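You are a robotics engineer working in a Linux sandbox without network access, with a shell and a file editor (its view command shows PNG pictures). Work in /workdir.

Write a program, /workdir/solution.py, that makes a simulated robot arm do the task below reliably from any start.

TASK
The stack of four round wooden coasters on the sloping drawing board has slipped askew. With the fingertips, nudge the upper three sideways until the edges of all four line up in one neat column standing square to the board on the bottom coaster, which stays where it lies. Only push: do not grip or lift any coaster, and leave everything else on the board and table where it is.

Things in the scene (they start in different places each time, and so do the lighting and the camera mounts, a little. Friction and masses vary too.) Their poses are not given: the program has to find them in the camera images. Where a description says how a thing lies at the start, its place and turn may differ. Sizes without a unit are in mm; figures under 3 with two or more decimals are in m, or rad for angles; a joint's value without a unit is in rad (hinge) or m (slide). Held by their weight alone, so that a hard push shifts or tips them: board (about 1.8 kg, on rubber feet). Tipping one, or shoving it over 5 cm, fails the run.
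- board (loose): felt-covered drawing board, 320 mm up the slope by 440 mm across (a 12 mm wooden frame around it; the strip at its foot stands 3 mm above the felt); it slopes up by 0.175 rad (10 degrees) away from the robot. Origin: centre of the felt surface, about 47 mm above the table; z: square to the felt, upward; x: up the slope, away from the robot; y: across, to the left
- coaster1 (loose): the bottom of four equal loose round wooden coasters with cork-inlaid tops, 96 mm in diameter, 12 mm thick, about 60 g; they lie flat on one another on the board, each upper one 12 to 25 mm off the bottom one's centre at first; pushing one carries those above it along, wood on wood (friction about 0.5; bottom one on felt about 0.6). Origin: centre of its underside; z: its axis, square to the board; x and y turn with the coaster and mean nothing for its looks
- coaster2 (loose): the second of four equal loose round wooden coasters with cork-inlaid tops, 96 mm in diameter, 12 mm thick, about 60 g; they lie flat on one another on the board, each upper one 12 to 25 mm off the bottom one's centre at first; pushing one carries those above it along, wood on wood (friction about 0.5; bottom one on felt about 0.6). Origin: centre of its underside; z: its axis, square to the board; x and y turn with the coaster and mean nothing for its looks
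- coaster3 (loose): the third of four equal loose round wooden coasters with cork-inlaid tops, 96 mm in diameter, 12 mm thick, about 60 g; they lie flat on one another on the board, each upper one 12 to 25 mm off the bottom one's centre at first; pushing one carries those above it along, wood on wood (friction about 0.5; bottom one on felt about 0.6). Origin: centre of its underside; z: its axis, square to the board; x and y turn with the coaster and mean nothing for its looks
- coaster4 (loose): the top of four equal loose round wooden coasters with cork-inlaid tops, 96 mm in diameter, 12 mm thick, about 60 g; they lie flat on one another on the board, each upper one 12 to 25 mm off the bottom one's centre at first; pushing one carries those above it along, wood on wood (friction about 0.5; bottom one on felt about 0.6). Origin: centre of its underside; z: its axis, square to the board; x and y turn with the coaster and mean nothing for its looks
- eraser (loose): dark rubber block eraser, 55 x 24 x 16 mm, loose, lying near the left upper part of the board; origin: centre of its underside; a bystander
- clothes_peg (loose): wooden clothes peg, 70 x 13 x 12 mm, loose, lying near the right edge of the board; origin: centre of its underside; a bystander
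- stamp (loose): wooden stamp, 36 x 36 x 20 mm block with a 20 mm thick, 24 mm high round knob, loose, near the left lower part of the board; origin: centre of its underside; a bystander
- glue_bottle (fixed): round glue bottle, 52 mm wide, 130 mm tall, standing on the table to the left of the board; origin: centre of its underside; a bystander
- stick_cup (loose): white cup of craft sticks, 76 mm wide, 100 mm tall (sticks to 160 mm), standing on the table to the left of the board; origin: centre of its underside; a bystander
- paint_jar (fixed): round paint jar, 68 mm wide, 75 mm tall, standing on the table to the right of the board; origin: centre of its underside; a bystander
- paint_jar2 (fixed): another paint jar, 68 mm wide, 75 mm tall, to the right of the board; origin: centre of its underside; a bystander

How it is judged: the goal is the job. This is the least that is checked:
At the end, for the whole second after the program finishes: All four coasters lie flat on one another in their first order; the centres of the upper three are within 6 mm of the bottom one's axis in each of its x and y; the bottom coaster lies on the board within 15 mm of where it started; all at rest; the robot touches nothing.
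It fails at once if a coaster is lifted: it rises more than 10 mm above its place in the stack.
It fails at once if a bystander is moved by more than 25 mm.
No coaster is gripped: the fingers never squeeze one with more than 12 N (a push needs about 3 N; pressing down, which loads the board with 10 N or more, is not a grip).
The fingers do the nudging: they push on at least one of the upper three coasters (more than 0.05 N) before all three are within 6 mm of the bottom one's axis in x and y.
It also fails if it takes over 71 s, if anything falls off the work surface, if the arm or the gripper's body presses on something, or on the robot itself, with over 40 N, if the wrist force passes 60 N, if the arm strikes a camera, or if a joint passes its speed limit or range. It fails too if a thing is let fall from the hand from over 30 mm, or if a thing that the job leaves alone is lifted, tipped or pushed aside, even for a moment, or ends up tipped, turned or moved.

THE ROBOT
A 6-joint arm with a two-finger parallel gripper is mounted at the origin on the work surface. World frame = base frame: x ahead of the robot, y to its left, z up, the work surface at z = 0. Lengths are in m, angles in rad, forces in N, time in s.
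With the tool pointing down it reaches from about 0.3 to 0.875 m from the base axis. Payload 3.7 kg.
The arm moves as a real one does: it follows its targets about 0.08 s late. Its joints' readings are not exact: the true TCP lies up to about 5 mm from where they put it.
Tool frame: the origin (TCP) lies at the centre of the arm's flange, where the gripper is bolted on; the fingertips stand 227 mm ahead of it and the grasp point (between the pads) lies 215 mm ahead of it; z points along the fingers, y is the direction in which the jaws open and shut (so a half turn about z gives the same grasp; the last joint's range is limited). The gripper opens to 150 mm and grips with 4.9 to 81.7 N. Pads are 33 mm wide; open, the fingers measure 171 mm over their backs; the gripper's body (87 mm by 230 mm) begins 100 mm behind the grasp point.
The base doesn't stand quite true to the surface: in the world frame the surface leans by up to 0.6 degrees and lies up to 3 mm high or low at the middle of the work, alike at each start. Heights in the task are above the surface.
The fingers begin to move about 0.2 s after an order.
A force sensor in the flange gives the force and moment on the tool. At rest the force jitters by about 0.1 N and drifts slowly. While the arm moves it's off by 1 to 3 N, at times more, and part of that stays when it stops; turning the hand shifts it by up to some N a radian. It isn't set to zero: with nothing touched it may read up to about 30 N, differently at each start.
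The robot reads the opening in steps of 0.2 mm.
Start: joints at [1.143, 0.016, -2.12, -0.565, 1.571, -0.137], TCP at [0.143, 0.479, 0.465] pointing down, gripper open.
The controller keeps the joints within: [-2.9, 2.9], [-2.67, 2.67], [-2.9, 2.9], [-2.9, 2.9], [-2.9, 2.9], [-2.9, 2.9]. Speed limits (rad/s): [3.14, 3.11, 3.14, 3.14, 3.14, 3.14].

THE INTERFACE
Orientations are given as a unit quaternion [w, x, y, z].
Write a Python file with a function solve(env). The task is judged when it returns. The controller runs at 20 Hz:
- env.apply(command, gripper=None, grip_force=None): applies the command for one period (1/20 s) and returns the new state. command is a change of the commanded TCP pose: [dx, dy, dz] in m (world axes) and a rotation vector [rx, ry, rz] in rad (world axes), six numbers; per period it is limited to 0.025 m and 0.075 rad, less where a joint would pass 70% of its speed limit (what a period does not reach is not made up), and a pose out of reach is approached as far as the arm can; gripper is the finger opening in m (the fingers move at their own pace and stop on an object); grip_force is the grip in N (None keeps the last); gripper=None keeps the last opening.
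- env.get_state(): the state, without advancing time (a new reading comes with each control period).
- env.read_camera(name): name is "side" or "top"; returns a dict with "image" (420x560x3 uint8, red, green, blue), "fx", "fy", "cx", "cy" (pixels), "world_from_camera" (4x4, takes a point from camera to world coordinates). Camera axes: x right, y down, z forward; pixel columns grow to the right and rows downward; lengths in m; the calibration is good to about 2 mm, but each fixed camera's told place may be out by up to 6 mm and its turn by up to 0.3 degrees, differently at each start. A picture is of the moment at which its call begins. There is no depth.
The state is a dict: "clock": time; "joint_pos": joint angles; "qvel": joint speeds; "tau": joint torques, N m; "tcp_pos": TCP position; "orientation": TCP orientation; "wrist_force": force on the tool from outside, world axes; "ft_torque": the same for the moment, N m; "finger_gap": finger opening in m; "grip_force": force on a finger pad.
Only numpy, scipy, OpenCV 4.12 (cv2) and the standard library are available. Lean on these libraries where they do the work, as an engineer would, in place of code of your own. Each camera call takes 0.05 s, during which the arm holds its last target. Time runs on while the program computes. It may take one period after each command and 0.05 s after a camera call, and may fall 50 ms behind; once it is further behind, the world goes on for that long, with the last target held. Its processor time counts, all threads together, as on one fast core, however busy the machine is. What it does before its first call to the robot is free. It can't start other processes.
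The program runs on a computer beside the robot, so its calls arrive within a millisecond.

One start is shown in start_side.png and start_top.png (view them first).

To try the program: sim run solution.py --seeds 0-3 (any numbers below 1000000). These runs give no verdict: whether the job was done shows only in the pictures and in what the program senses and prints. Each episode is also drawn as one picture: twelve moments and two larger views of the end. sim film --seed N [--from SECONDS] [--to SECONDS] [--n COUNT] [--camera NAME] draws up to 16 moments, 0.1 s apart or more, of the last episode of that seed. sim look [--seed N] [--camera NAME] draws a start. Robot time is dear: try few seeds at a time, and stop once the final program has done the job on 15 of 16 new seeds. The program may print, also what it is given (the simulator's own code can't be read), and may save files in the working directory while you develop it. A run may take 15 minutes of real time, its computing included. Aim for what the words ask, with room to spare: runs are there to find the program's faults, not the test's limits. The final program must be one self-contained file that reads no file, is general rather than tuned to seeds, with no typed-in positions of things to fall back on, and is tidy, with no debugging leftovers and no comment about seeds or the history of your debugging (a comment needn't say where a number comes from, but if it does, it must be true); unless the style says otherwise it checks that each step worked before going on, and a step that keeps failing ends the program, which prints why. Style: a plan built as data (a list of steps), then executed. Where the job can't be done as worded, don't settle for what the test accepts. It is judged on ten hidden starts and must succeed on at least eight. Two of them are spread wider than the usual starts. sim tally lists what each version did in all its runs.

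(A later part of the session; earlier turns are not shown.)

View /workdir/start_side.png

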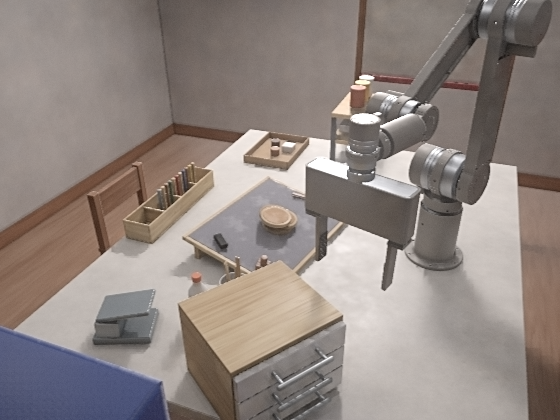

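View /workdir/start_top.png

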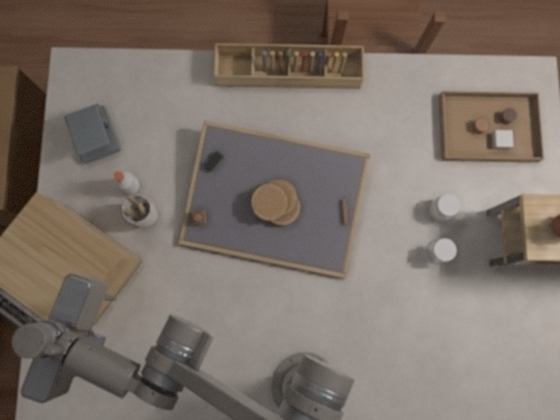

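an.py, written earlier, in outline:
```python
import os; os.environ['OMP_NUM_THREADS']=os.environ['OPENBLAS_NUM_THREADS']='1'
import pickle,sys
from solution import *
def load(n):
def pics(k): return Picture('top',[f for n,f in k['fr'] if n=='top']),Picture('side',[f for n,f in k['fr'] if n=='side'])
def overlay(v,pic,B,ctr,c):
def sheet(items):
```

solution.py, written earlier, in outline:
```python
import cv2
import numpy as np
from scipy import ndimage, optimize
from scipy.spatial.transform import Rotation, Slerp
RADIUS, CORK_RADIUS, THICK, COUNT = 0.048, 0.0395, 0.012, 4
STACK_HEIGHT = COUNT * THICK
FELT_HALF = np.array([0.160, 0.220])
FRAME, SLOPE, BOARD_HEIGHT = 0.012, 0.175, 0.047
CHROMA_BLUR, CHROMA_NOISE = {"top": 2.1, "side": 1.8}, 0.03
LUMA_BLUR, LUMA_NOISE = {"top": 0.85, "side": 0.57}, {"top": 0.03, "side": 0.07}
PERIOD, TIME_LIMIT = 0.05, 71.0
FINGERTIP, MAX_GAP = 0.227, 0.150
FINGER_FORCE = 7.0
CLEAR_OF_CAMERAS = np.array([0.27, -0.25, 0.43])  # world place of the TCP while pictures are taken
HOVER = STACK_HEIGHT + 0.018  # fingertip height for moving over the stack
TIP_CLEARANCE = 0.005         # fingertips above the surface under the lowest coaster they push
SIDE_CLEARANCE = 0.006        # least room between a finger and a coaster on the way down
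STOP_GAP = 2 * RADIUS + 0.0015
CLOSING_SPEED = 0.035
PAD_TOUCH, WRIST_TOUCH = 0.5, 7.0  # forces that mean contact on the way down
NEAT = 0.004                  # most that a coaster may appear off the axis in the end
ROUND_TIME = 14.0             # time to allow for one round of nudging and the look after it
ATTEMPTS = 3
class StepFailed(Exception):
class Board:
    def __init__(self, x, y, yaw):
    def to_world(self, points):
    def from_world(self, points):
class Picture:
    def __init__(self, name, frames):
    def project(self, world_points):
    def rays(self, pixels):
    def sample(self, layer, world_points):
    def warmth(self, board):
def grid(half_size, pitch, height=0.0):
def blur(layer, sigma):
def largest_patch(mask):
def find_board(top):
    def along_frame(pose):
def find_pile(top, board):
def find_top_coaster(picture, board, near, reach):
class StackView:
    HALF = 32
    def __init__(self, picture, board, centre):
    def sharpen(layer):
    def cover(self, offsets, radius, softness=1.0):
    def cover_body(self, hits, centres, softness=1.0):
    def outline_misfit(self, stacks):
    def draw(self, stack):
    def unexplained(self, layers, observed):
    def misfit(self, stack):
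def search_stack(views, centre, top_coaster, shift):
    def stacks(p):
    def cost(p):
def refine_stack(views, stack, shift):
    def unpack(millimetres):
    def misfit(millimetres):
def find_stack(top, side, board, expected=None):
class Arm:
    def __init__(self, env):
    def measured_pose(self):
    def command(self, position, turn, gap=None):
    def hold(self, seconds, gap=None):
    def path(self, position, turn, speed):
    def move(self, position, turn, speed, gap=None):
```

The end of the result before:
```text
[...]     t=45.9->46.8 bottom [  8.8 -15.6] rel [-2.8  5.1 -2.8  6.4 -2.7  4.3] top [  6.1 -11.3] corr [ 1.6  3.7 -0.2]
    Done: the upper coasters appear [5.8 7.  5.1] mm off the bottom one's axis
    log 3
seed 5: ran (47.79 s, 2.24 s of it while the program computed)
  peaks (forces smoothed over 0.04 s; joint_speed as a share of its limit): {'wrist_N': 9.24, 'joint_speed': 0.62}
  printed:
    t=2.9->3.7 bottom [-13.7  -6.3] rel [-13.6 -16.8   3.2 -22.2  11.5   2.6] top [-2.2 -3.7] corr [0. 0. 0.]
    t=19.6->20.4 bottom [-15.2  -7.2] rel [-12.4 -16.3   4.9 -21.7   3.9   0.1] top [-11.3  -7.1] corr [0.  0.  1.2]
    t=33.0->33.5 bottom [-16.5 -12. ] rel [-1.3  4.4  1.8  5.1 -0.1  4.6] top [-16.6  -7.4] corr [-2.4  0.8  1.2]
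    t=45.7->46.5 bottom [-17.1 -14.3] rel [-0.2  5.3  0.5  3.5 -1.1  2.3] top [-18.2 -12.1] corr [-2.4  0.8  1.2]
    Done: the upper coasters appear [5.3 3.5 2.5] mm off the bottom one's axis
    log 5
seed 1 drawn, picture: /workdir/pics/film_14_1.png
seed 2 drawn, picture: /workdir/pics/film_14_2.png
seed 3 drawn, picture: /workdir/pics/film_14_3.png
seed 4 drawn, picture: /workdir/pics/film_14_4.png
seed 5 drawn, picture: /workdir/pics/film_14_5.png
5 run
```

```bash
cd /workdir; python3 -c "
from an import *
trace(1,22.5,31,2)
L,K,B=load(1);sheet([(k,B) for k in K[:2]])"; sim film --seed 1 --from 22 --to 31 --n 16
```

View /workdir/pics/film_14_1.png

View /workdir/pics/z.png

```text
22.53 [ -15.4 -104.9   88.3] gap 149.4 149.4 gf 0.0 [0. 0. 0.]
22.63 [ -8.3 -78.8  81.6] gap 149.4 149.4 gf 0.0 [-0.4 -0.8  1. ]
22.73 [ -2.8 -52.1  75.2] gap 149.4 149.4 gf 0.0 [-0.1 -0.8  0.3]
22.83 [  0.5 -29.1  69.9] gap 149.4 149.4 gf 0.0 [0.3 2.4 0.3]
22.93 [  1.5 -17.2  67.2] gap 149.4 149.4 gf 0.0 [0.4 2.6 0.6]
23.03 [  1.9 -15.5  67. ] gap 149.4 None gf 0.0 [-0.8  1.1  0.7]
23.13 [  2.1 -15.9  67.2] gap 149.4 None gf 0.0 [-0.9  1.4  0.8]
23.23 [  2.2 -16.2  67.3] gap 149.4 None gf 0.0 [-0.4  1.3  0.8]
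23.33 [  2.4 -16.3  67.4] gap 149.4 None gf 0.0 [-0.8  1.5  0.9]
23.43 [  3.5 -16.4  67.6] gap 149.4 None gf 0.0 [-0.3  1.5  0.9]
23.53 [  4.  -16.5  64.1] gap 149.4 None gf 0.0 [-0.2  1.4  0.7]
23.63 [  3.1 -16.6  57. ] gap 149.4 None gf 0.0 [-0.8  0.9  0.7]
23.73 [  2.4 -16.6  49.5] gap 149.4 None gf 0.0 [-1.1  1.2  0.2]
23.83 [  2.2 -16.6  42.8] gap 149.4 None gf 0.0 [0.1 0.2 0.8]
23.93 [  2.3 -16.5  36.4] gap 149.4 None gf 0.0 [-0.2  1.2  0.3]
24.03 [  2.2 -16.3  29.9] gap 149.4 None gf 0.0 [-0.1  1.1  0.3]
24.13 [  1.7 -16.2  23.6] gap 149.4 None gf 0.0 [-1.   1.5  1. ]
24.23 [  1.1 -16.1  19. ] gap 149.4 None gf 0.0 [-0.6  1.4  0.5]
24.33 [  1.5 -16.1  18. ] gap 149.4 147.0 gf 0.0 [-0.6  1.1  0.8]
24.43 [  2.  -16.1  18.4] gap 149.4 142.1 gf 0.0 [-0.9  1.5  0.6]
24.53 [  2.2 -16.4  18.7] gap 147.8 137.4 gf 0.0 [-0.6  1.7  0.5]
24.63 [  1.6 -17.   18.6] gap 143.5 132.7 gf 0.0 [-0.3  1.4  0.3]
24.73 [  1.  -17.7  18.6] gap 138.8 128.2 gf 0.0 [-0.1  1.7  0.5]
24.83 [  0.6 -18.3  18.6] gap 134.0 123.9 gf 0.0 [-0.6  1.6  0.5]
24.93 [  0.2 -18.8  18.7] gap 129.6 119.8 gf 0.0 [-0.2  1.4  0.4]
25.03 [ -0.1 -19.2  18.8] gap 125.1 115.9 gf 0.0 [0.  1.3 0.3]
25.13 [ -0.4 -19.6  18.8] gap 120.9 112.3 gf 0.0 [0.  1.7 0.5]
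25.23 [ -0.7 -19.9  18.8] gap 117.0 109.1 gf 0.0 [-0.1  1.6  0.6]
25.33 [ -1.  -20.3  18.8] gap 113.3 106.1 gf 0.3 [-0.1  1.   0.6]
25.43 [ -1.3 -20.6  18.8] gap 109.9 103.5 gf 0.5 [-0.4  1.1  0.9]
25.53 [ -1.5 -20.9  18.9] gap 106.9 101.3 gf 0.4 [-0.2  1.2  0. ]
25.63 [ -1.6 -21.   18.9] gap 104.3 99.5 gf 0.4 [-0.4  1.1  0.2]
25.73 [ -1.7 -21.2  18.9] gap 102.0 98.1 gf 0.4 [-0.   1.2 -0.1]
25.83 [ -1.8 -21.3  19. ] gap 100.0 None gf 0.3 [-0.2  1.2  0. ]
25.93 [ -1.8 -21.3  19. ] gap 98.4 None gf 0.3 [-0.2  1.6  0.1]
26.03 [ -1.8 -21.3  19. ] gap 97.7 None gf 0.4 [-0.3  1.4  0.1]
26.13 [ -1.8 -21.3  19. ] gap 97.5 109.5 gf 0.4 [-0.3  1.4 -0.3]
26.23 [ -1.8 -21.3  18.9] gap 97.5 109.5 gf 0.3 [0.1 1.  0.1]
26.33 [ -1.8 -21.3  18.9] gap 101.4 109.5 gf 0.0 [0.4 1.5 0.3]
26.43 [ -1.9 -21.3  18.8] gap 108.5 109.5 gf 0.0 [0.1 1.2 0.1]
26.53 [ -1.9 -21.3  18.8] gap 109.4 None gf 0.0 [-0.2  1.3  0.2]
26.63 [ -2.  -21.3  19.1] gap 109.6 None gf 0.0 [ 0.   1.5 -0. ]
26.73 [ -3.2 -21.2  23. ] gap 109.6 None gf 0.0 [-0.9  0.6 -0.3]
26.83 [ -3.1 -21.2  34.3] gap 109.6 None gf 0.0 [-1.   1.7  0.1]
26.93 [ -2.8 -21.2  48.9] gap 109.6 None gf 0.0 [-0.7  1.4  0.6]
27.03 [ -2.1 -21.2  61.6] gap 109.6 None gf 0.0 [-0.2  2.1  1.8]
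27.13 [ -1.3 -21.3  68.2] gap 109.6 None gf 0.0 [-0.4  0.3  0.9]
27.23 [ -1.8 -21.3  68.4] gap 109.6 146.8 gf 0.0 [-0.3  0.6  0.1]
27.33 [ -2.3 -21.3  67.6] gap 109.6 146.8 gf 0.0 [-0.3  0.8  0.1]
27.43 [ -2.4 -21.3  67.3] gap 120.4 146.8 gf 0.0 [-0.7  1.   0.4]
27.53 [ -2.5 -21.2  67.2] gap 137.4 146.8 gf 0.0 [-0.2  0.5  0.7]
27.63 [ -2.5 -21.2  67.2] gap 145.7 146.8 gf 0.0 [ 0.2 -0.1 -0.1]
27.73 [ -2.5 -21.1  67.2] gap 146.7 146.8 gf 0.0 [-0.1 -0.   0.4]
27.83 [ -2.5 -21.1  67.1] gap 146.7 146.8 gf 0.0 [ 0.7 -0.5  0.5]
27.93 [ -2.5 -21.1  67.1] gap 146.7 146.8 gf 0.0 [ 0.7 -0.3  0.5]
28.03 [ -2.5 -21.   67.1] gap 146.7 146.8 gf 0.0 [ 1.7 -0.7  0.3]
28.13 [ -2.5 -21.   67.1] gap 146.7 146.8 gf 0.0 [ 2.3 -0.6  0.6]
28.23 [ -2.5 -20.9  67.1] gap 146.7 146.8 gf 0.0 [ 2.3 -1.8  0.1]
28.33 [ -2.5 -20.9  67.1] gap 146.7 146.8 gf 0.0 [ 2.6 -2.1  0.2]
28.43 [ -2.5 -20.8  67.1] gap 146.7 146.8 gf 0.0 [ 1.8 -1.8  0.1]
28.53 [ -2.5 -20.8  67.1] gap 146.7 146.8 gf 0.0 [ 2.9 -1.3  0.6]
28.63 [ -2.5 -20.8  67.1] gap 146.7 146.8 gf 0.0 [ 2.9 -1.3  0.1]
28.73 [ -2.5 -20.8  67.1] gap 146.7 None gf 0.0 [ 3.1 -0.9 -0.1]
28.83 [ -2.4 -20.8  67.1] gap 146.7 None gf 0.0 [ 3.4 -1.1 -0.1]
28.93 [ -2.3 -20.8  67.1] gap 146.7 None gf 0.0 [ 3.6 -1.  -0.1]
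29.03 [ -2.3 -20.8  67.2] gap 146.7 None gf 0.0 [ 3.5 -0.9  0.2]
29.13 [ -2.2 -20.8  67.1] gap 146.7 None gf 0.0 [ 3.2 -0.9 -0.1]
29.23 [ -1.  -20.9  65.8] gap 146.7 None gf 0.0 [ 3.  -1.1  0.6]
29.33 [ -0.6 -21.   60.6] gap 146.7 None gf 0.0 [ 2.4 -1.7  1.1]
29.43 [ -1.6 -21.1  53.1] gap 146.7 None gf 0.0 [ 3.4 -1.   0.5]
29.53 [ -2.1 -21.1  46. ] gap 146.9 None gf 0.4 [ 3.4 -0.9  1.3]
29.63 [ -2.2 -21.2  39.5] gap 146.9 None gf 0.5 [ 3.1 -1.3  1.5]
29.73 [ -2.1 -21.1  33.1] gap 146.9 None gf 0.4 [ 2.3 -0.7  0.9]
29.83 [ -2.4 -20.8  26.6] gap 146.9 None gf 0.9 [ 2.5 -0.5  1.8]
29.93 [ -3.6 -20.6  21.5] gap 146.9 None gf 1.0 [ 2.2 -0.5  1.2]
30.03 [ -3.4 -20.7  23.3] gap 146.9 None gf 0.1 [ 2.8 -1.  -0.2]
30.13 [ -2.9 -20.7  31.4] gap 146.9 None gf 0.0 [ 3.6 -0.7 -1.1]
30.23 [ -2.3 -20.5  44.3] gap 146.7 None gf 0.0 [ 3.3 -0.7  0. ]
30.33 [ -1.6 -20.4  57.5] gap 146.7 None gf 0.0 [ 3.5 -1.1  1. ]
30.43 [ -0.6 -20.3  67. ] gap 146.7 None gf 0.0 [ 4.5 -1.2  0.8]
30.53 [ -0.8 -20.3  69.3] gap 146.7 None gf 0.0 [ 3.7 -0.4  0.5]
30.63 [ -1.8 -22.8  68.5] gap 146.7 None gf 0.0 [3.6 0.2 0.1]
30.73 [ -4.3 -36.6  70.1] gap 146.7 None gf 0.0 [ 3.4  2.  -0.6]
30.83 [ -9.6 -66.3  76.6] gap 146.7 None gf 0.0 [ 3.2 -0.7  0.5]
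30.93 [ -18.4 -102.9   86.3] gap 146.7 None gf 0.0 [ 3.9 -1.8 -0.2]
picture: /workdir/pics/part_0_1.png
```

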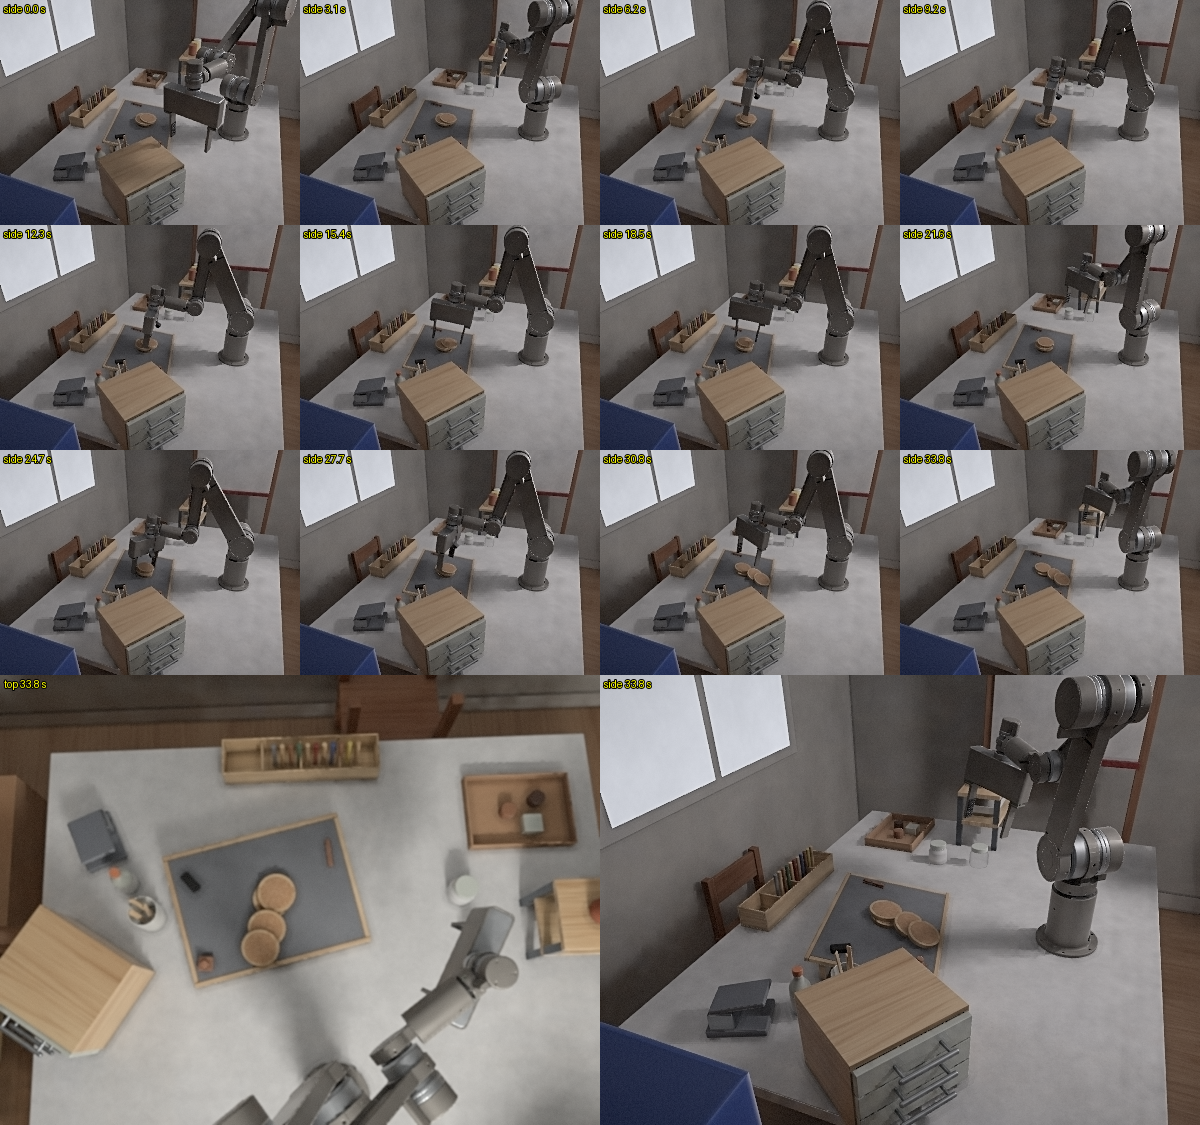

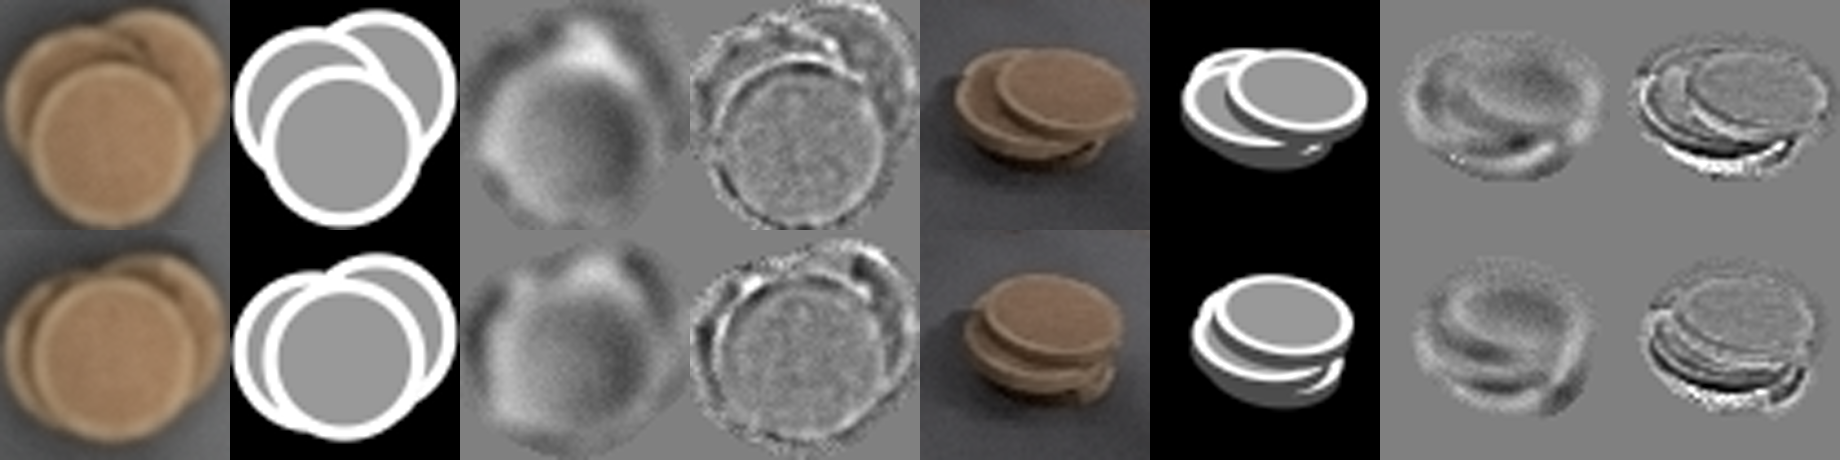

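```bash
cd /workdir; python3 -c "
from an import *
trace(1,9.5,18.5,3)
for n in range(6):
  L,K,B=load(n);print(n,'contacts')
  on=False
  for l in L:
    R=Rotation.from_quat(np.roll(l['orientation'],-1));p=B.from_world(l['tcp_pos']+R.apply([0,0,.227]));y=R.apply([0,1,0])@B.axes
    if l['grip_force']>0.02 and not on: on=True;m=0;print('  t %.1f'%l['clock'],p*1000,'jaw',y*10,'gap %.1f'%(l['finger_gap']*1000),end='')
    if on: m=max(m,l['grip_force'])
    if on and l['grip_force']==0: on=False;print(' -> %.1f max %.2f'%(l['clock'],m))
"; sim film --seed 1 --from 23 --to 30.5 --n 16 --camera side
```

View /workdir/pics/part_0_1.png

```text
9.52 [-17.3  -5.2  67.6] gap 129.0 150.0 gf 0.0 [0. 0. 0.]
9.67 [-17.2  -5.3  67.6] gap 148.5 150.0 gf 0.0 [ 0.1  0.1 -0.1]
9.82 [-17.1  -5.3  67.7] gap 149.9 None gf 0.0 [-0.   0.1  0.1]
9.97 [-16.5  -5.3  68. ] gap 149.9 None gf 0.0 [-0.6 -0.2 -0.3]
10.12 [-15.1  -5.4  64.5] gap 149.9 None gf 0.0 [ 0.  -0.2  0.9]
10.27 [-16.5  -5.5  53.9] gap 149.9 None gf 0.0 [ 0.1 -0.7  0.4]
10.42 [-17.5  -5.5  44.7] gap 149.9 None gf 0.0 [-0.1 -0.  -0.2]
10.57 [-17.5  -5.5  42. ] gap 149.9 147.6 gf 0.0 [ 0.1  0.4 -0.1]
10.72 [-17.3  -5.9  42.2] gap 149.9 140.3 gf 0.0 [0.  0.1 0.1]
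10.87 [-17.1  -7.   42.5] gap 144.1 133.2 gf 0.0 [0.3 0.3 0.1]
11.02 [-17.1  -8.2  42.7] gap 136.8 126.4 gf 0.0 [ 0.5  0.3 -0.1]
11.17 [-17.1  -9.2  42.7] gap 129.9 120.0 gf 0.0 [ 0.5 -0.1 -0.2]
11.32 [-17.  -10.2  42.7] gap 123.4 114.3 gf 0.0 [ 0.2  0.1 -0.1]
11.47 [-17.  -11.   42.7] gap 117.2 109.2 gf 0.0 [ 0.4 -0.3 -0.3]
11.62 [-17.  -11.7  42.7] gap 111.9 104.9 gf 0.0 [-0.1 -0.1 -0.3]
11.77 [-17.1 -12.2  42.7] gap 107.1 101.4 gf 0.1 [ 0.1 -0.1 -0.4]
11.92 [-17.1 -12.7  42.7] gap 103.2 98.8 gf 0.0 [-0.3 -0.2 -0.4]
12.07 [-17.1 -13.   42.7] gap 100.0 None gf 0.0 [-0.1 -0.8 -0.3]
12.22 [-17.1 -13.1  42.7] gap 97.9 None gf 0.0 [ 0.1 -0.5 -0.3]
12.37 [-17.1 -13.1  42.7] gap 97.5 109.5 gf 0.0 [-0.2 -0.4 -0.4]
12.52 [-17.1 -13.1  42.7] gap 97.5 109.5 gf 0.0 [-0.2 -0.4 -0.2]
12.67 [-17.1 -13.1  42.7] gap 108.5 109.5 gf 0.0 [-0.1 -0.5 -0.1]
12.82 [-16.9 -13.1  42.9] gap 109.4 None gf 0.0 [ 0.  -0.5 -0.7]
12.97 [-18.1 -13.   47.2] gap 109.6 None gf 0.0 [ 0.2  0.  -0.9]
13.12 [-17.6 -13.   61.8] gap 109.6 None gf 0.0 [-0.2  0.3  0.3]
13.27 [-16.2 -13.1  69.2] gap 109.6 150.0 gf 0.0 [0.2 0.5 0.3]
13.42 [-17.1 -13.1  68.1] gap 109.6 150.0 gf 0.0 [-0.3 -0.3  0. ]
13.57 [-17.4 -13.   67.7] gap 128.7 150.0 gf 0.0 [ 0.2 -0.8  0.1]
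13.72 [-17.4 -12.9  67.7] gap 148.3 150.0 gf 0.0 [ 0.1 -0.4 -0.6]
13.87 [-17.4 -12.9  67.6] gap 149.9 150.0 gf 0.0 [ 1.6 -0.4 -0.7]
14.02 [-17.4 -12.8  67.6] gap 149.9 150.0 gf 0.0 [ 2.1 -1.1 -0.4]
14.17 [-17.5 -12.8  67.5] gap 149.9 150.0 gf 0.0 [ 3.4 -0.5  1.2]
14.32 [-17.6 -12.7  67.4] gap 149.9 150.0 gf 0.0 [ 2.7 -0.2 -0. ]
14.47 [-17.7 -12.7  67.3] gap 149.9 150.0 gf 0.0 [ 3.5  0.9 -0.4]
14.62 [-17.8 -12.7  67.2] gap 149.9 150.0 gf 0.0 [ 4.   0.7 -0.3]
14.77 [-17.9 -12.7  67.1] gap 149.9 150.0 gf 0.0 [ 4.2  0.5 -0.2]
14.92 [-17.8 -12.7  67.1] gap 149.9 None gf 0.0 [ 4.1  1.1 -0. ]
15.07 [-17.7 -12.7  67.2] gap 149.9 None gf 0.0 [4.1 0.8 0. ]
15.22 [-17.6 -12.7  67.2] gap 149.9 None gf 0.0 [ 3.5  0.7 -0.1]
15.37 [-15.8 -12.8  64.2] gap 149.9 None gf 0.0 [ 4.6 -0.1  1.2]
15.52 [-17.  -12.9  53.8] gap 149.9 None gf 0.0 [ 3.9  0.8 -0. ]
15.67 [-17.9 -12.9  44.6] gap 149.9 None gf 0.0 [ 3.7  0.7 -0.3]
15.82 [-17.9 -13.   41.9] gap 149.9 147.6 gf 0.0 [ 3.8  1.  -0.4]
15.97 [-16.9 -12.9  42.3] gap 149.9 140.3 gf 0.0 [3.4 0.9 0.3]
16.12 [-15.1 -12.7  42.7] gap 144.1 133.2 gf 0.0 [3.3 0.3 0.2]
16.27 [-13.9 -12.6  42.7] gap 136.8 126.4 gf 0.0 [3.3 0.9 0.3]
16.42 [-12.8 -12.6  42.7] gap 129.9 120.0 gf 0.2 [3.2 0.4 0.4]
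16.57 [-11.8 -12.6  42.7] gap 123.4 114.3 gf 0.1 [2.9 0.6 0.3]
16.72 [-10.8 -12.6  42.7] gap 117.2 109.2 gf 0.1 [3.1 0.9 0.7]
16.87 [-10.  -12.7  42.7] gap 111.9 104.9 gf 0.1 [3.3 0.6 0.4]
17.02 [ -9.3 -12.7  42.7] gap 107.1 101.4 gf 0.1 [3.  0.5 0.4]
17.17 [ -8.8 -12.7  42.7] gap 103.2 98.8 gf 0.2 [3.  0.6 0.6]
17.32 [ -8.5 -12.7  42.7] gap 100.0 None gf 0.2 [3.2 0.8 0.6]
17.47 [ -8.4 -12.7  42.7] gap 97.9 None gf 0.2 [3.2 0.8 0.4]
17.62 [ -8.4 -12.7  42.7] gap 97.5 109.5 gf 0.2 [3.2 0.9 0.4]
17.77 [ -8.4 -12.7  42.7] gap 97.5 109.5 gf 0.2 [3.1 0.7 0.5]
17.92 [ -8.4 -12.7  42.7] gap 108.5 109.5 gf 0.0 [3.9 0.9 0.3]
18.07 [ -8.5 -12.7  42.8] gap 109.4 None gf 0.0 [3.8 1.  0.3]
18.22 [ -9.5 -12.5  47. ] gap 109.6 None gf 0.0 [ 3.9 -0.1 -0.3]
18.37 [ -8.3 -12.4  62. ] gap 109.6 None gf 0.0 [4.2 0.5 0.2]
0 contacts
  t 7.6 [ 8.2 33.3 50.3] jaw [  0. -10.   0.] gap 4.1 -> 7.8 max 4.43
  t 10.9 [13.3 26.8 44.2] jaw [ -0. -10.   0.] gap 119.1 -> 12.1 max 0.20
  t 15.8 [13.7 29.2 43.8] jaw [10. -0.  0.] gap 134.5 -> 17.3 max 0.14
  t 24.2 [ 3.3 31.1 19.8] jaw [ -0. -10.  -0.] gap 125.5 -> 25.5 max 0.32
  t 28.9 [ 2.6 26.7 34.4] jaw [10.  0. -0.] gap 143.7 -> 29.3 max 2.37
  t 29.3 [ 3.2 26.3 19.6] jaw [10. -0. -0.] gap 143.7 -> 31.1 max 0.48
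  t 38.5 [10.8 24.9  8. ] jaw [  0. -10.  -0.] gap 103.2 -> 39.1 max 0.67
  t 43.6 [11.8 25.1  7.8] jaw [10. -0.  0.] gap 110.1 -> 44.4 max 0.65
  t 52.2 [13.2 22.1  7.9] jaw [  0. -10.  -0.] gap 101.8 -> 52.8 max 0.24
  t 57.4 [14.1 22.3  7.8] jaw [10. -0.  0.] gap 105.0 -> 58.0 max 0.62
1 contacts
  t 8.1 [-7.7 -5.8 49.1] jaw [  0. -10.   0.] gap 4.1 -> 8.3 max 4.55
  t 11.8 [-17.1 -12.2  42.7] jaw [  0. -10.   0.] gap 107.1 -> 12.6 max 0.05
  t 16.4 [-13.1 -12.6  42.7] jaw [10.  0.  0.] gap 132.2 -> 17.8 max 0.17
  t 24.9 [  0.2 -18.8  18.7] jaw [-6.4 -7.7  0. ] gap 129.6 -> 25.0 max 0.04
  t 25.3 [ -1.  -20.3  18.8] jaw [-6.4 -7.7  0. ] gap 113.3 -> 26.3 max 0.54
  t 29.5 [ -2.1 -21.1  46. ] jaw [ 7.7 -6.4 -0. ] gap 146.9 -> 30.2 max 1.00
2 contacts
  t 7.3 [-13.4  -6.2  48.7] jaw [  0. -10.   0.] gap 4.1 -> 7.5 max 6.67
  t 10.3 [-9.6 -1.8 42.3] jaw [  0. -10.   0.] gap 129.9 -> 11.8 max 0.05
  t 16.7 [-16.5  -5.5  42.3] jaw [10. -0.  0.] gap 97.7 -> 17.0 max 0.13
  t 23.7 [-17.   -4.5  18.4] jaw [-5.  -8.7  0. ] gap 123.0 -> 24.9 max 1.00
  t 29.3 [-16.9   0.7  18.5] jaw [ 8.7 -5.   0. ] gap 125.3 -> 30.6 max 1.11
  t 37.1 [-19.7   0.5   6.3] jaw [  0. -10.   0.] gap 103.2 -> 37.7 max 0.94
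  t 42.4 [-19.5   1.2   6.4] jaw [10.  0.  0.] gap 103.2 -> 43.0 max 0.71
3 contacts
  t 7.9 [ 11.6 -13.3  47.8] jaw [  0. -10.   0.] gap 4.1 -> 8.1 max 5.27
  t 11.3 [12.9 -7.3 41.4] jaw [  0. -10.   0.] gap 113.5 -> 12.3 max 0.07
  t 16.9 [ 6.6 -7.7 41.4] jaw [10. -0.  0.] gap 103.2 -> 17.6 max 0.09
  t 24.0 [11.7 -8.8 17.7] jaw [ -0. -10.   0.] gap 122.7 -> 25.2 max 1.00
  t 29.6 [ 9.  -4.1 17.4] jaw [10. -0.  0.] gap 124.3 -> 30.8 max 0.96
  t 37.8 [ 8.3 -7.5  5.5] jaw [ -0. -10.   0.] gap 103.4 -> 38.4 max 0.30
  t 43.1 [ 8.8 -7.3  5.4] jaw [10. -0.  0.] gap 102.1 -> 43.6 max 0.88
4 contacts
  t 7.5 [ 6.5  9.9 50.1] jaw [  0. -10.   0.] gap 4.1 -> 7.7 max 4.43
  t 11.6 [11.6 16.7 43.7] jaw [ -0. -10.   0.] gap 98.4 -> 12.0 max 0.05
  t 23.7 [-7.9 12.3 19.8] jaw [ -0. -10.   0.] gap 121.6 -> 24.9 max 0.38
  t 29.3 [-7.  16.6 19.7] jaw [10.  0.  0.] gap 123.0 -> 30.6 max 0.59
  t 37.5 [-6.1 13.8  7.7] jaw [ -0. -10.   0.] gap 100.5 -> 38.0 max 0.22
  t 42.9 [-6.6 14.2  7.8] jaw [10.  0.  0.] gap 97.9 -> 43.3 max 0.13
5 contacts
  t 7.7 [-13.  -15.   49.2] jaw [  0. -10.   0.] gap 4.1 -> 7.9 max 4.73
  t 11.4 [-7.5 -6.1 42.8] jaw [ -0. -10.   0.] gap 104.3 -> 12.1 max 0.04
  t 16.6 [-12.9  -5.8  43. ] jaw [10. -0.  0.] gap 105.7 -> 16.7 max 0.06
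  t 17.1 [-13.4  -5.8  43. ] jaw [10. -0.  0.] gap 97.5 -> 17.4 max 0.02
  t 24.0 [-20.9 -11.4  18.8] jaw [ -0. -10.   0.] gap 124.6 -> 25.3 max 0.30
  t 29.4 [-19.5  -5.9  18.8] jaw [10. -0.  0.] gap 126.7 -> 30.7 max 0.71
  t 37.4 [-18.1 -10.8   6.8] jaw [ -0. -10.   0.] gap 104.8 -> 38.0 max 0.20
  t 42.7 [-18.5 -10.6   6.8] jaw [10.  0.  0.] gap 103.4 -> 43.3 max 0.68
picture: /workdir/pics/part_1_1.png
```

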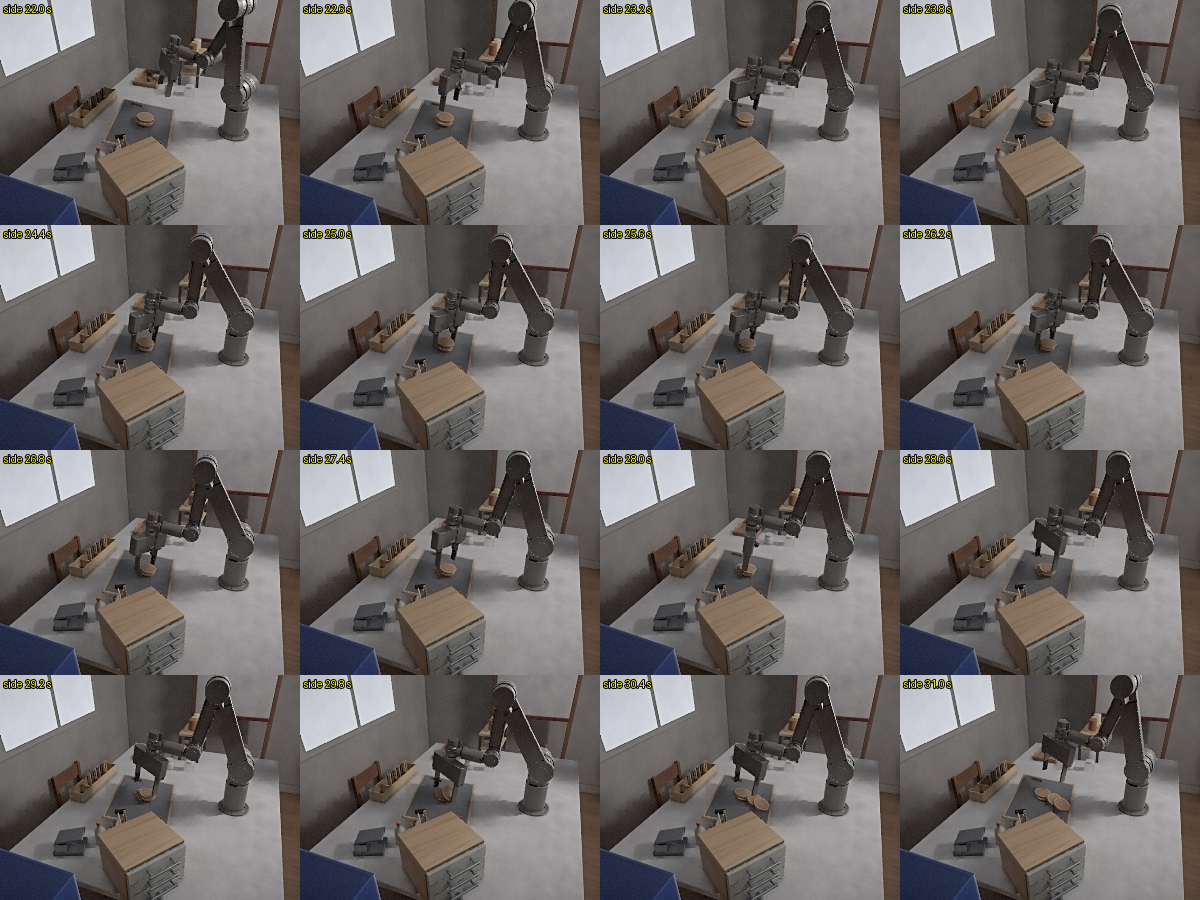

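```bash
cd /workdir; cat > ex.py <<'E'
from an import *
import solution as S, multiprocessing as mp
def build(ns):
  D=[]
  for n in ns:
    L,K,B=load(n)
    for i,k in enumerate(K[:4]):
        if k['stack'] is None: continue
        t,s=pics(k);c=find_pile(t,B);V=StackView(t,B,c),StackView(s,B,c)
        for v,p in zip(V,(t,s)):
            u,w=np.rint(p.project(B.to_world([*c,.024]))).astype(int);v.L=(np.exp(p.luma[w-32:w+32,u-32:u+32])-20)/100
        sh=find_top_coaster(s,B,k['stack'][-1],.034)-k['stack'][-1]
        D.append((n,i,V,k['stack'],sh))
  return D
O={}
def misfit(self,stack):
    cork,rim,side=self.draw(stack);lf=(cork+rim)[:-1].sum(0);sd=side.sum(0);L=self.L
    shaded=[lf,sd,*(lf*self.ramp),*(sd*self.ramp)];lr=rim[:-1].sum(0)
    m=O['c'];top=cork[-1]+rim[-1]
    if m==0: lay=[top,*shaded]
    if m==1: lay=[cork[-1],rim[-1],top*L,lf,lf*L,sd,sd*L]
    if m==2: lay=[cork[-1],rim[-1]+lr,top*L,lf,(lf+sd)*L,sd,*(top*self.ramp)]
    if m==3: lay=[top,top*L,lf+sd,(lf+sd)*L]
    if m==4: lay=[cork[-1],rim[-1],top*L,lf,lr,lf*L,sd,sd*L,*(top*self.ramp),*(sd*self.ramp)]
    ch=[blur(l,O.get('b',CHROMA_BLUR)[self.name]) for l in lay]
    r=self.unexplained(ch,self.chroma)/0.03
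    w=O['l'][self.name=='side']
    if not w: return r
    de=[self.sharpen(blur(l,LUMA_BLUR[self.name])) for l in [cork[-1],rim[-1],lr,*shaded]]
    return np.r_[r,self.unexplained(de,self.detail)/LUMA_NOISE[self.name]*w]
StackView.misfit=misfit
def run(o):
    O.clear();O.update(o);R={}
    for n,i,V,st,sh in D: R[n,i]=refine_stack(V,st,sh)
    out=str(o)+' cost %.3f\n'%np.mean([r[0] for r in R.values()])
    for n in sorted({n for n,i in R}):
        out+=' %d bottom '%n+' '.join(str(R[n,i][1][0]*1000) for i in range(3) if (n,i) in R)
        if (n,3) in R: s=R[n,3][1];out+='  aligned rel top '+str((s[:3]-s[3]).ravel()*1000)
        out+='\n'
    return out
if __name__=='__main__':
  D=build([0,2,3,4,5])
  os_=[dict(c=c,l=l) for c in(0,1,2,4) for l in((0,0),(1,1),(.4,.4))]
  for o in mp.Pool(4).map(run,os_):print(o)
E
python3 ex.py
```

```text
{'c': 0, 'l': (0, 0)} cost 0.281
 0 bottom [14.8 27. ] [16.6 26.3] [20.9 25.1]  aligned rel top [ 2.8 -2.5  0.1  1.7 -0.5  3.7]
 2 bottom [-16.6  -5.8] [-16.2  -5. ] [-17.2  -5.9]  aligned rel top [ 1.6  2.8 -1.5  4.6  1.6  0.6]
 3 bottom [ 6.4 -7.5] [ 4.8 -8.3] [  7.2 -12.2]  aligned rel top [ 2.9 -4.4 -0.2  1.4 -0.2  2.9]
 4 bottom [ 4.8 16.6] [ 5.1 16.9] [ 4.8 14.5]  aligned rel top [ 3.2 -2.4  3.6  0.2  0.   3. ]
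 5 bottom [-14.3  -6.8] [-15.4  -7.5] [-17.2 -13.3]  aligned rel top [ 1.6 -3.5  1.4  3.7  2.6  2. ]

{'c': 0, 'l': (1, 1)} cost 0.305
 0 bottom [14.7 28.4] [16.6 26.4] [20.8 25.1]  aligned rel top [ 2.7 -2.   0.5  1.3 -0.1  2.8]
 2 bottom [-16.7  -6. ] [-16.3  -5.1] [-17.5  -5.5]  aligned rel top [ 1.4  2.3 -1.   2.7  1.6  0.2]
 3 bottom [ 6.2 -8.1] [ 5.7 -8.2] [  7.1 -11.6]  aligned rel top [ 2.8 -4.   0.2  1.2  0.1  2.3]
 4 bottom [ 5.  16.6] [ 5.2 16.8] [ 4.4 14.3]  aligned rel top [ 3.3 -2.5  3.6  0.1  0.3  2.4]
 5 bottom [-13.7  -6.3] [-15.4  -7.4] [-16.5 -13. ]  aligned rel top [ 1.1 -2.3  0.9  3.   1.5  1.1]

{'c': 0, 'l': (0.4, 0.4)} cost 0.179
 0 bottom [14.9 26.7] [16.6 26.3] [20.8 25. ]  aligned rel top [ 2.9 -2.4  0.4  1.2 -0.2  3.1]
 2 bottom [-16.5  -6.2] [-16.3  -5. ] [-17.4  -5.7]  aligned rel top [ 1.5  2.7 -1.2  3.8  1.6  0.4]
 3 bottom [ 6.3 -7.7] [ 4.7 -8.6] [  7.1 -11.8]  aligned rel top [ 2.9 -4.4 -0.2  1.2 -0.2  2.5]
 4 bottom [ 4.9 16.6] [ 5.  16.8] [ 4.7 14.4]  aligned rel top [ 3.3 -2.5  3.6  0.1  0.3  2.6]
 5 bottom [-14.1  -6.6] [-15.4  -7.4] [-17.1 -13.3]  aligned rel top [ 1.5 -3.   1.3  3.5  2.2  1.8]

{'c': 1, 'l': (0, 0)} cost 0.185
 0 bottom [13.9 27.7] [13.3 27.4] [19.1 27.5]  aligned rel top [ 1.6 -0.9 -2.4  1.3 -0.6  3.2]
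 2 bottom [-18.4  -5.1] [-16.   -4.5] [-16.9  -4.8]  aligned rel top [ 1.1  3.4 -1.2  1.9  2.   2.3]
 3 bottom [  3.  -10.9] [  3.  -10.5] [  6.3 -11.2]  aligned rel top [ 1.5 -2.4 -1.2  1.5  0.3  2.6]
 4 bottom [ 3.6 14.9] [ 3.9 15.4] [ 4.4 14. ]  aligned rel top [ 1.8 -1.5  2.9  0.8 -2.1  6.6]
 5 bottom [-17.6 -10.2] [-17.8 -10.2] [-16.6 -10.5]  aligned rel top [ 1.6 -2.6  0.7  3.5  2.2  1.6]

{'c': 1, 'l': (1, 1)} cost 0.251
 0 bottom [13.9 27.3] [13.6 27.5] [20.5 25.3]  aligned rel top [ 1.3 -0.8 -0.9  1.7  0.2  2.4]
 2 bottom [-18.3  -4.2] [-16.2  -4.8] [-16.9  -5. ]  aligned rel top [ 1.1  2.5 -0.8  1.8  1.7  1.6]
 3 bottom [  3.3 -10.5] [  3.7 -10.3] [  6.6 -11. ]  aligned rel top [ 1.4 -1.9 -0.5  1.1  0.5  2. ]
 4 bottom [ 3.9 15. ] [ 4.2 15. ] [ 3.7 14.1]  aligned rel top [ 2.  -1.6  2.8  1.1 -0.7  2.9]
 5 bottom [-17.1  -9.9] [-17.4  -9.8] [-16.5  -9.5]  aligned rel top [ 1.2 -2.1  0.6  3.2  1.9  1.2]

{'c': 1, 'l': (0.4, 0.4)} cost 0.130
 0 bottom [13.8 27.6] [13.3 27.5] [19.9 27.7]  aligned rel top [ 1.7 -1.6 -1.4  2.3 -0.6  3. ]
 2 bottom [-18.5  -4.2] [-16.2  -4.6] [-16.9  -4.9]  aligned rel top [ 1.1  3.2 -1.1  1.9  2.   2.1]
 3 bottom [  3.1 -10.9] [  3.2 -10.5] [  6.5 -11.2]  aligned rel top [ 1.5 -2.4 -0.9  1.2  0.5  2.3]
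 4 bottom [ 3.6 14.9] [ 3.9 15.2] [ 3.9 14.2]  aligned rel top [ 1.5 -1.2  2.4  1.9 -1.3  3.8]
 5 bottom [-17.5 -10.2] [-17.8 -10.2] [-16.5  -9.9]  aligned rel top [ 1.5 -2.5  0.6  3.5  2.2  1.5]

{'c': 2, 'l': (0, 0)} cost 0.192
 0 bottom [14.  26.7] [12.8 27.6] [20.1 27.3]  aligned rel top [ 3.5 -2.8  1.6  3.  -0.8  1.1]
 2 bottom [-17.4  -6.6] [-15.6  -4.7] [-17.   -4.8]  aligned rel top [ 1.1  3.3 -1.1  1.8  2.1  2.2]
 3 bottom [  4.  -11.2] [  3.2 -11.7] [  6.3 -11.8]  aligned rel top [ 2.2 -4.1 -0.8  1.1 -0.9  2.2]
 4 bottom [ 3.5 15.6] [ 3.7 15.5] [ 4.1 15.2]  aligned rel top [ 2.5 -4.3  4.7 -2.7  1.5  2.7]
 5 bottom [-17.8  -8.4] [-17.8  -9.3] [-16.4 -10.8]  aligned rel top [ 1.8 -2.5  0.7  3.7  2.4  2. ]

{'c': 2, 'l': (1, 1)} cost 0.256
 0 bottom [13.8 27. ] [13.4 28.2] [19.9 27.2]  aligned rel top [ 2.9 -2.4  0.3  2.9  1.1  1.6]
 2 bottom [-17.   -6.4] [-15.6  -5.1] [-16.9  -4.9]  aligned rel top [ 1.   2.4 -0.8  1.7  1.7  1.5]
 3 bottom [  4.2 -10.9] [ 5.5 -8.2] [  6.5 -11. ]  aligned rel top [ 2.1 -2.7  0.1  0.8  0.4  1.7]
 4 bottom [ 3.9 15.4] [ 4.1 15.3] [ 3.6 14. ]  aligned rel top [ 2.5 -2.5  3.5 -0.9  0.5  1.9]
 5 bottom [-17.2  -8.5] [-17.3  -8.9] [-16.5  -9.6]  aligned rel top [ 1.2 -2.1  0.8  3.1  2.   1.2]

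{'c': 2, 'l': (0.4, 0.4)} cost 0.134
 0 bottom [13.8 26.8] [12.9 27.8] [19.9 27.3]  aligned rel top [ 3.2 -2.7  1.9  3.  -0.7  1.2]
 2 bottom [-17.3  -6.5] [-15.6  -4.9] [-16.9  -4.8]  aligned rel top [ 1.1  3.1 -1.   1.8  2.1  2. ]
 3 bottom [  4.2 -10.8] [  3.1 -10.3] [  6.2 -11.8]  aligned rel top [ 2.3 -3.8 -0.3  0.8 -0.3  2.1]
 4 bottom [ 3.8 15.6] [ 3.8 15.4] [ 3.7 14.1]  aligned rel top [ 2.5 -4.4  4.7 -2.7  1.5  2.7]
 5 bottom [-17.5  -8.5] [-17.7  -9.3] [-16.5 -10.3]  aligned rel top [ 1.7 -2.3  0.7  3.6  2.3  1.8]

{'c': 4, 'l': (0, 0)} cost 0.132
 0 bottom [13.8 26.9] [14.5 26.5] [19.9 24.8]  aligned rel top [ 3.2 -2.7 -1.3  2.2 -2.5  3.5]
 2 bottom [-16.   -3.4] [-15.6  -4.3] [-17.1  -4.8]  aligned rel top [ 2.1  3.4 -0.7  2.8  2.2  1. ]
 3 bottom [ 5.3 -7.9] [ 5.2 -8.1] [  6.6 -11.5]  aligned rel top [ 2.7 -4.7 -1.4  2.1 -1.6  2.8]
 4 bottom [ 3.7 15.8] [ 3.8 16. ] [ 3.6 15. ]  aligned rel top [ 2.8 -1.8  3.4  0.2 -0.9  5.5]
 5 bottom [-16.7  -7. ] [-16.9  -9. ] [-16.5 -10.4]  aligned rel top [ 1.7 -2.3  0.7  3.6  2.4  1.1]

{'c': 4, 'l': (1, 1)} cost 0.223
 0 bottom [13.8 26.6] [14.4 26.9] [20.3 25.2]  aligned rel top [ 2.8 -2.2 -0.4  1.3 -1.4  2.3]
 2 bottom [-15.3  -4.8] [-15.5  -4.8] [-16.9  -4.8]  aligned rel top [ 1.7  2.4 -0.5  2.2  1.8  0.8]
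 3 bottom [ 5.5 -8.2] [ 5.8 -8.3] [  6.8 -11. ]  aligned rel top [ 2.8 -4.  -0.4  0.9 -0.6  1.5]
 4 bottom [ 4.5 15.7] [ 4.6 15.9] [ 3.3 14.7]  aligned rel top [ 2.9 -1.8  3.3  0.4  0.2  2.4]
 5 bottom [-16.1  -6.9] [-16.5  -8.3] [-16.3  -9.3]  aligned rel top [ 1.3 -2.   0.7  3.2  2.   0.9]

{'c': 4, 'l': (0.4, 0.4)} cost 0.103
 0 bottom [13.8 26.8] [14.5 26.5] [20.  24.9]  aligned rel top [ 3.2 -2.8 -0.7  1.2 -1.9  2.7]
 2 bottom [-16.1  -3.4] [-15.6  -4.4] [-17.   -4.8]  aligned rel top [ 2.   3.1 -0.6  2.6  2.1  1. ]
 3 bottom [ 5.6 -7.9] [ 5.6 -8.2] [  7.  -11.5]  aligned rel top [ 2.8 -4.7 -1.3  1.9 -1.4  2.4]
 4 bottom [ 3.9 15.7] [ 4.2 16. ] [ 3.5 14.9]  aligned rel top [ 2.9 -1.9  3.5  0.   0.2  3.4]
 5 bottom [-16.6  -7. ] [-16.8  -8.9] [-16.4  -9.8]  aligned rel top [ 1.5 -2.1  0.7  3.3  2.2  0.9]
```

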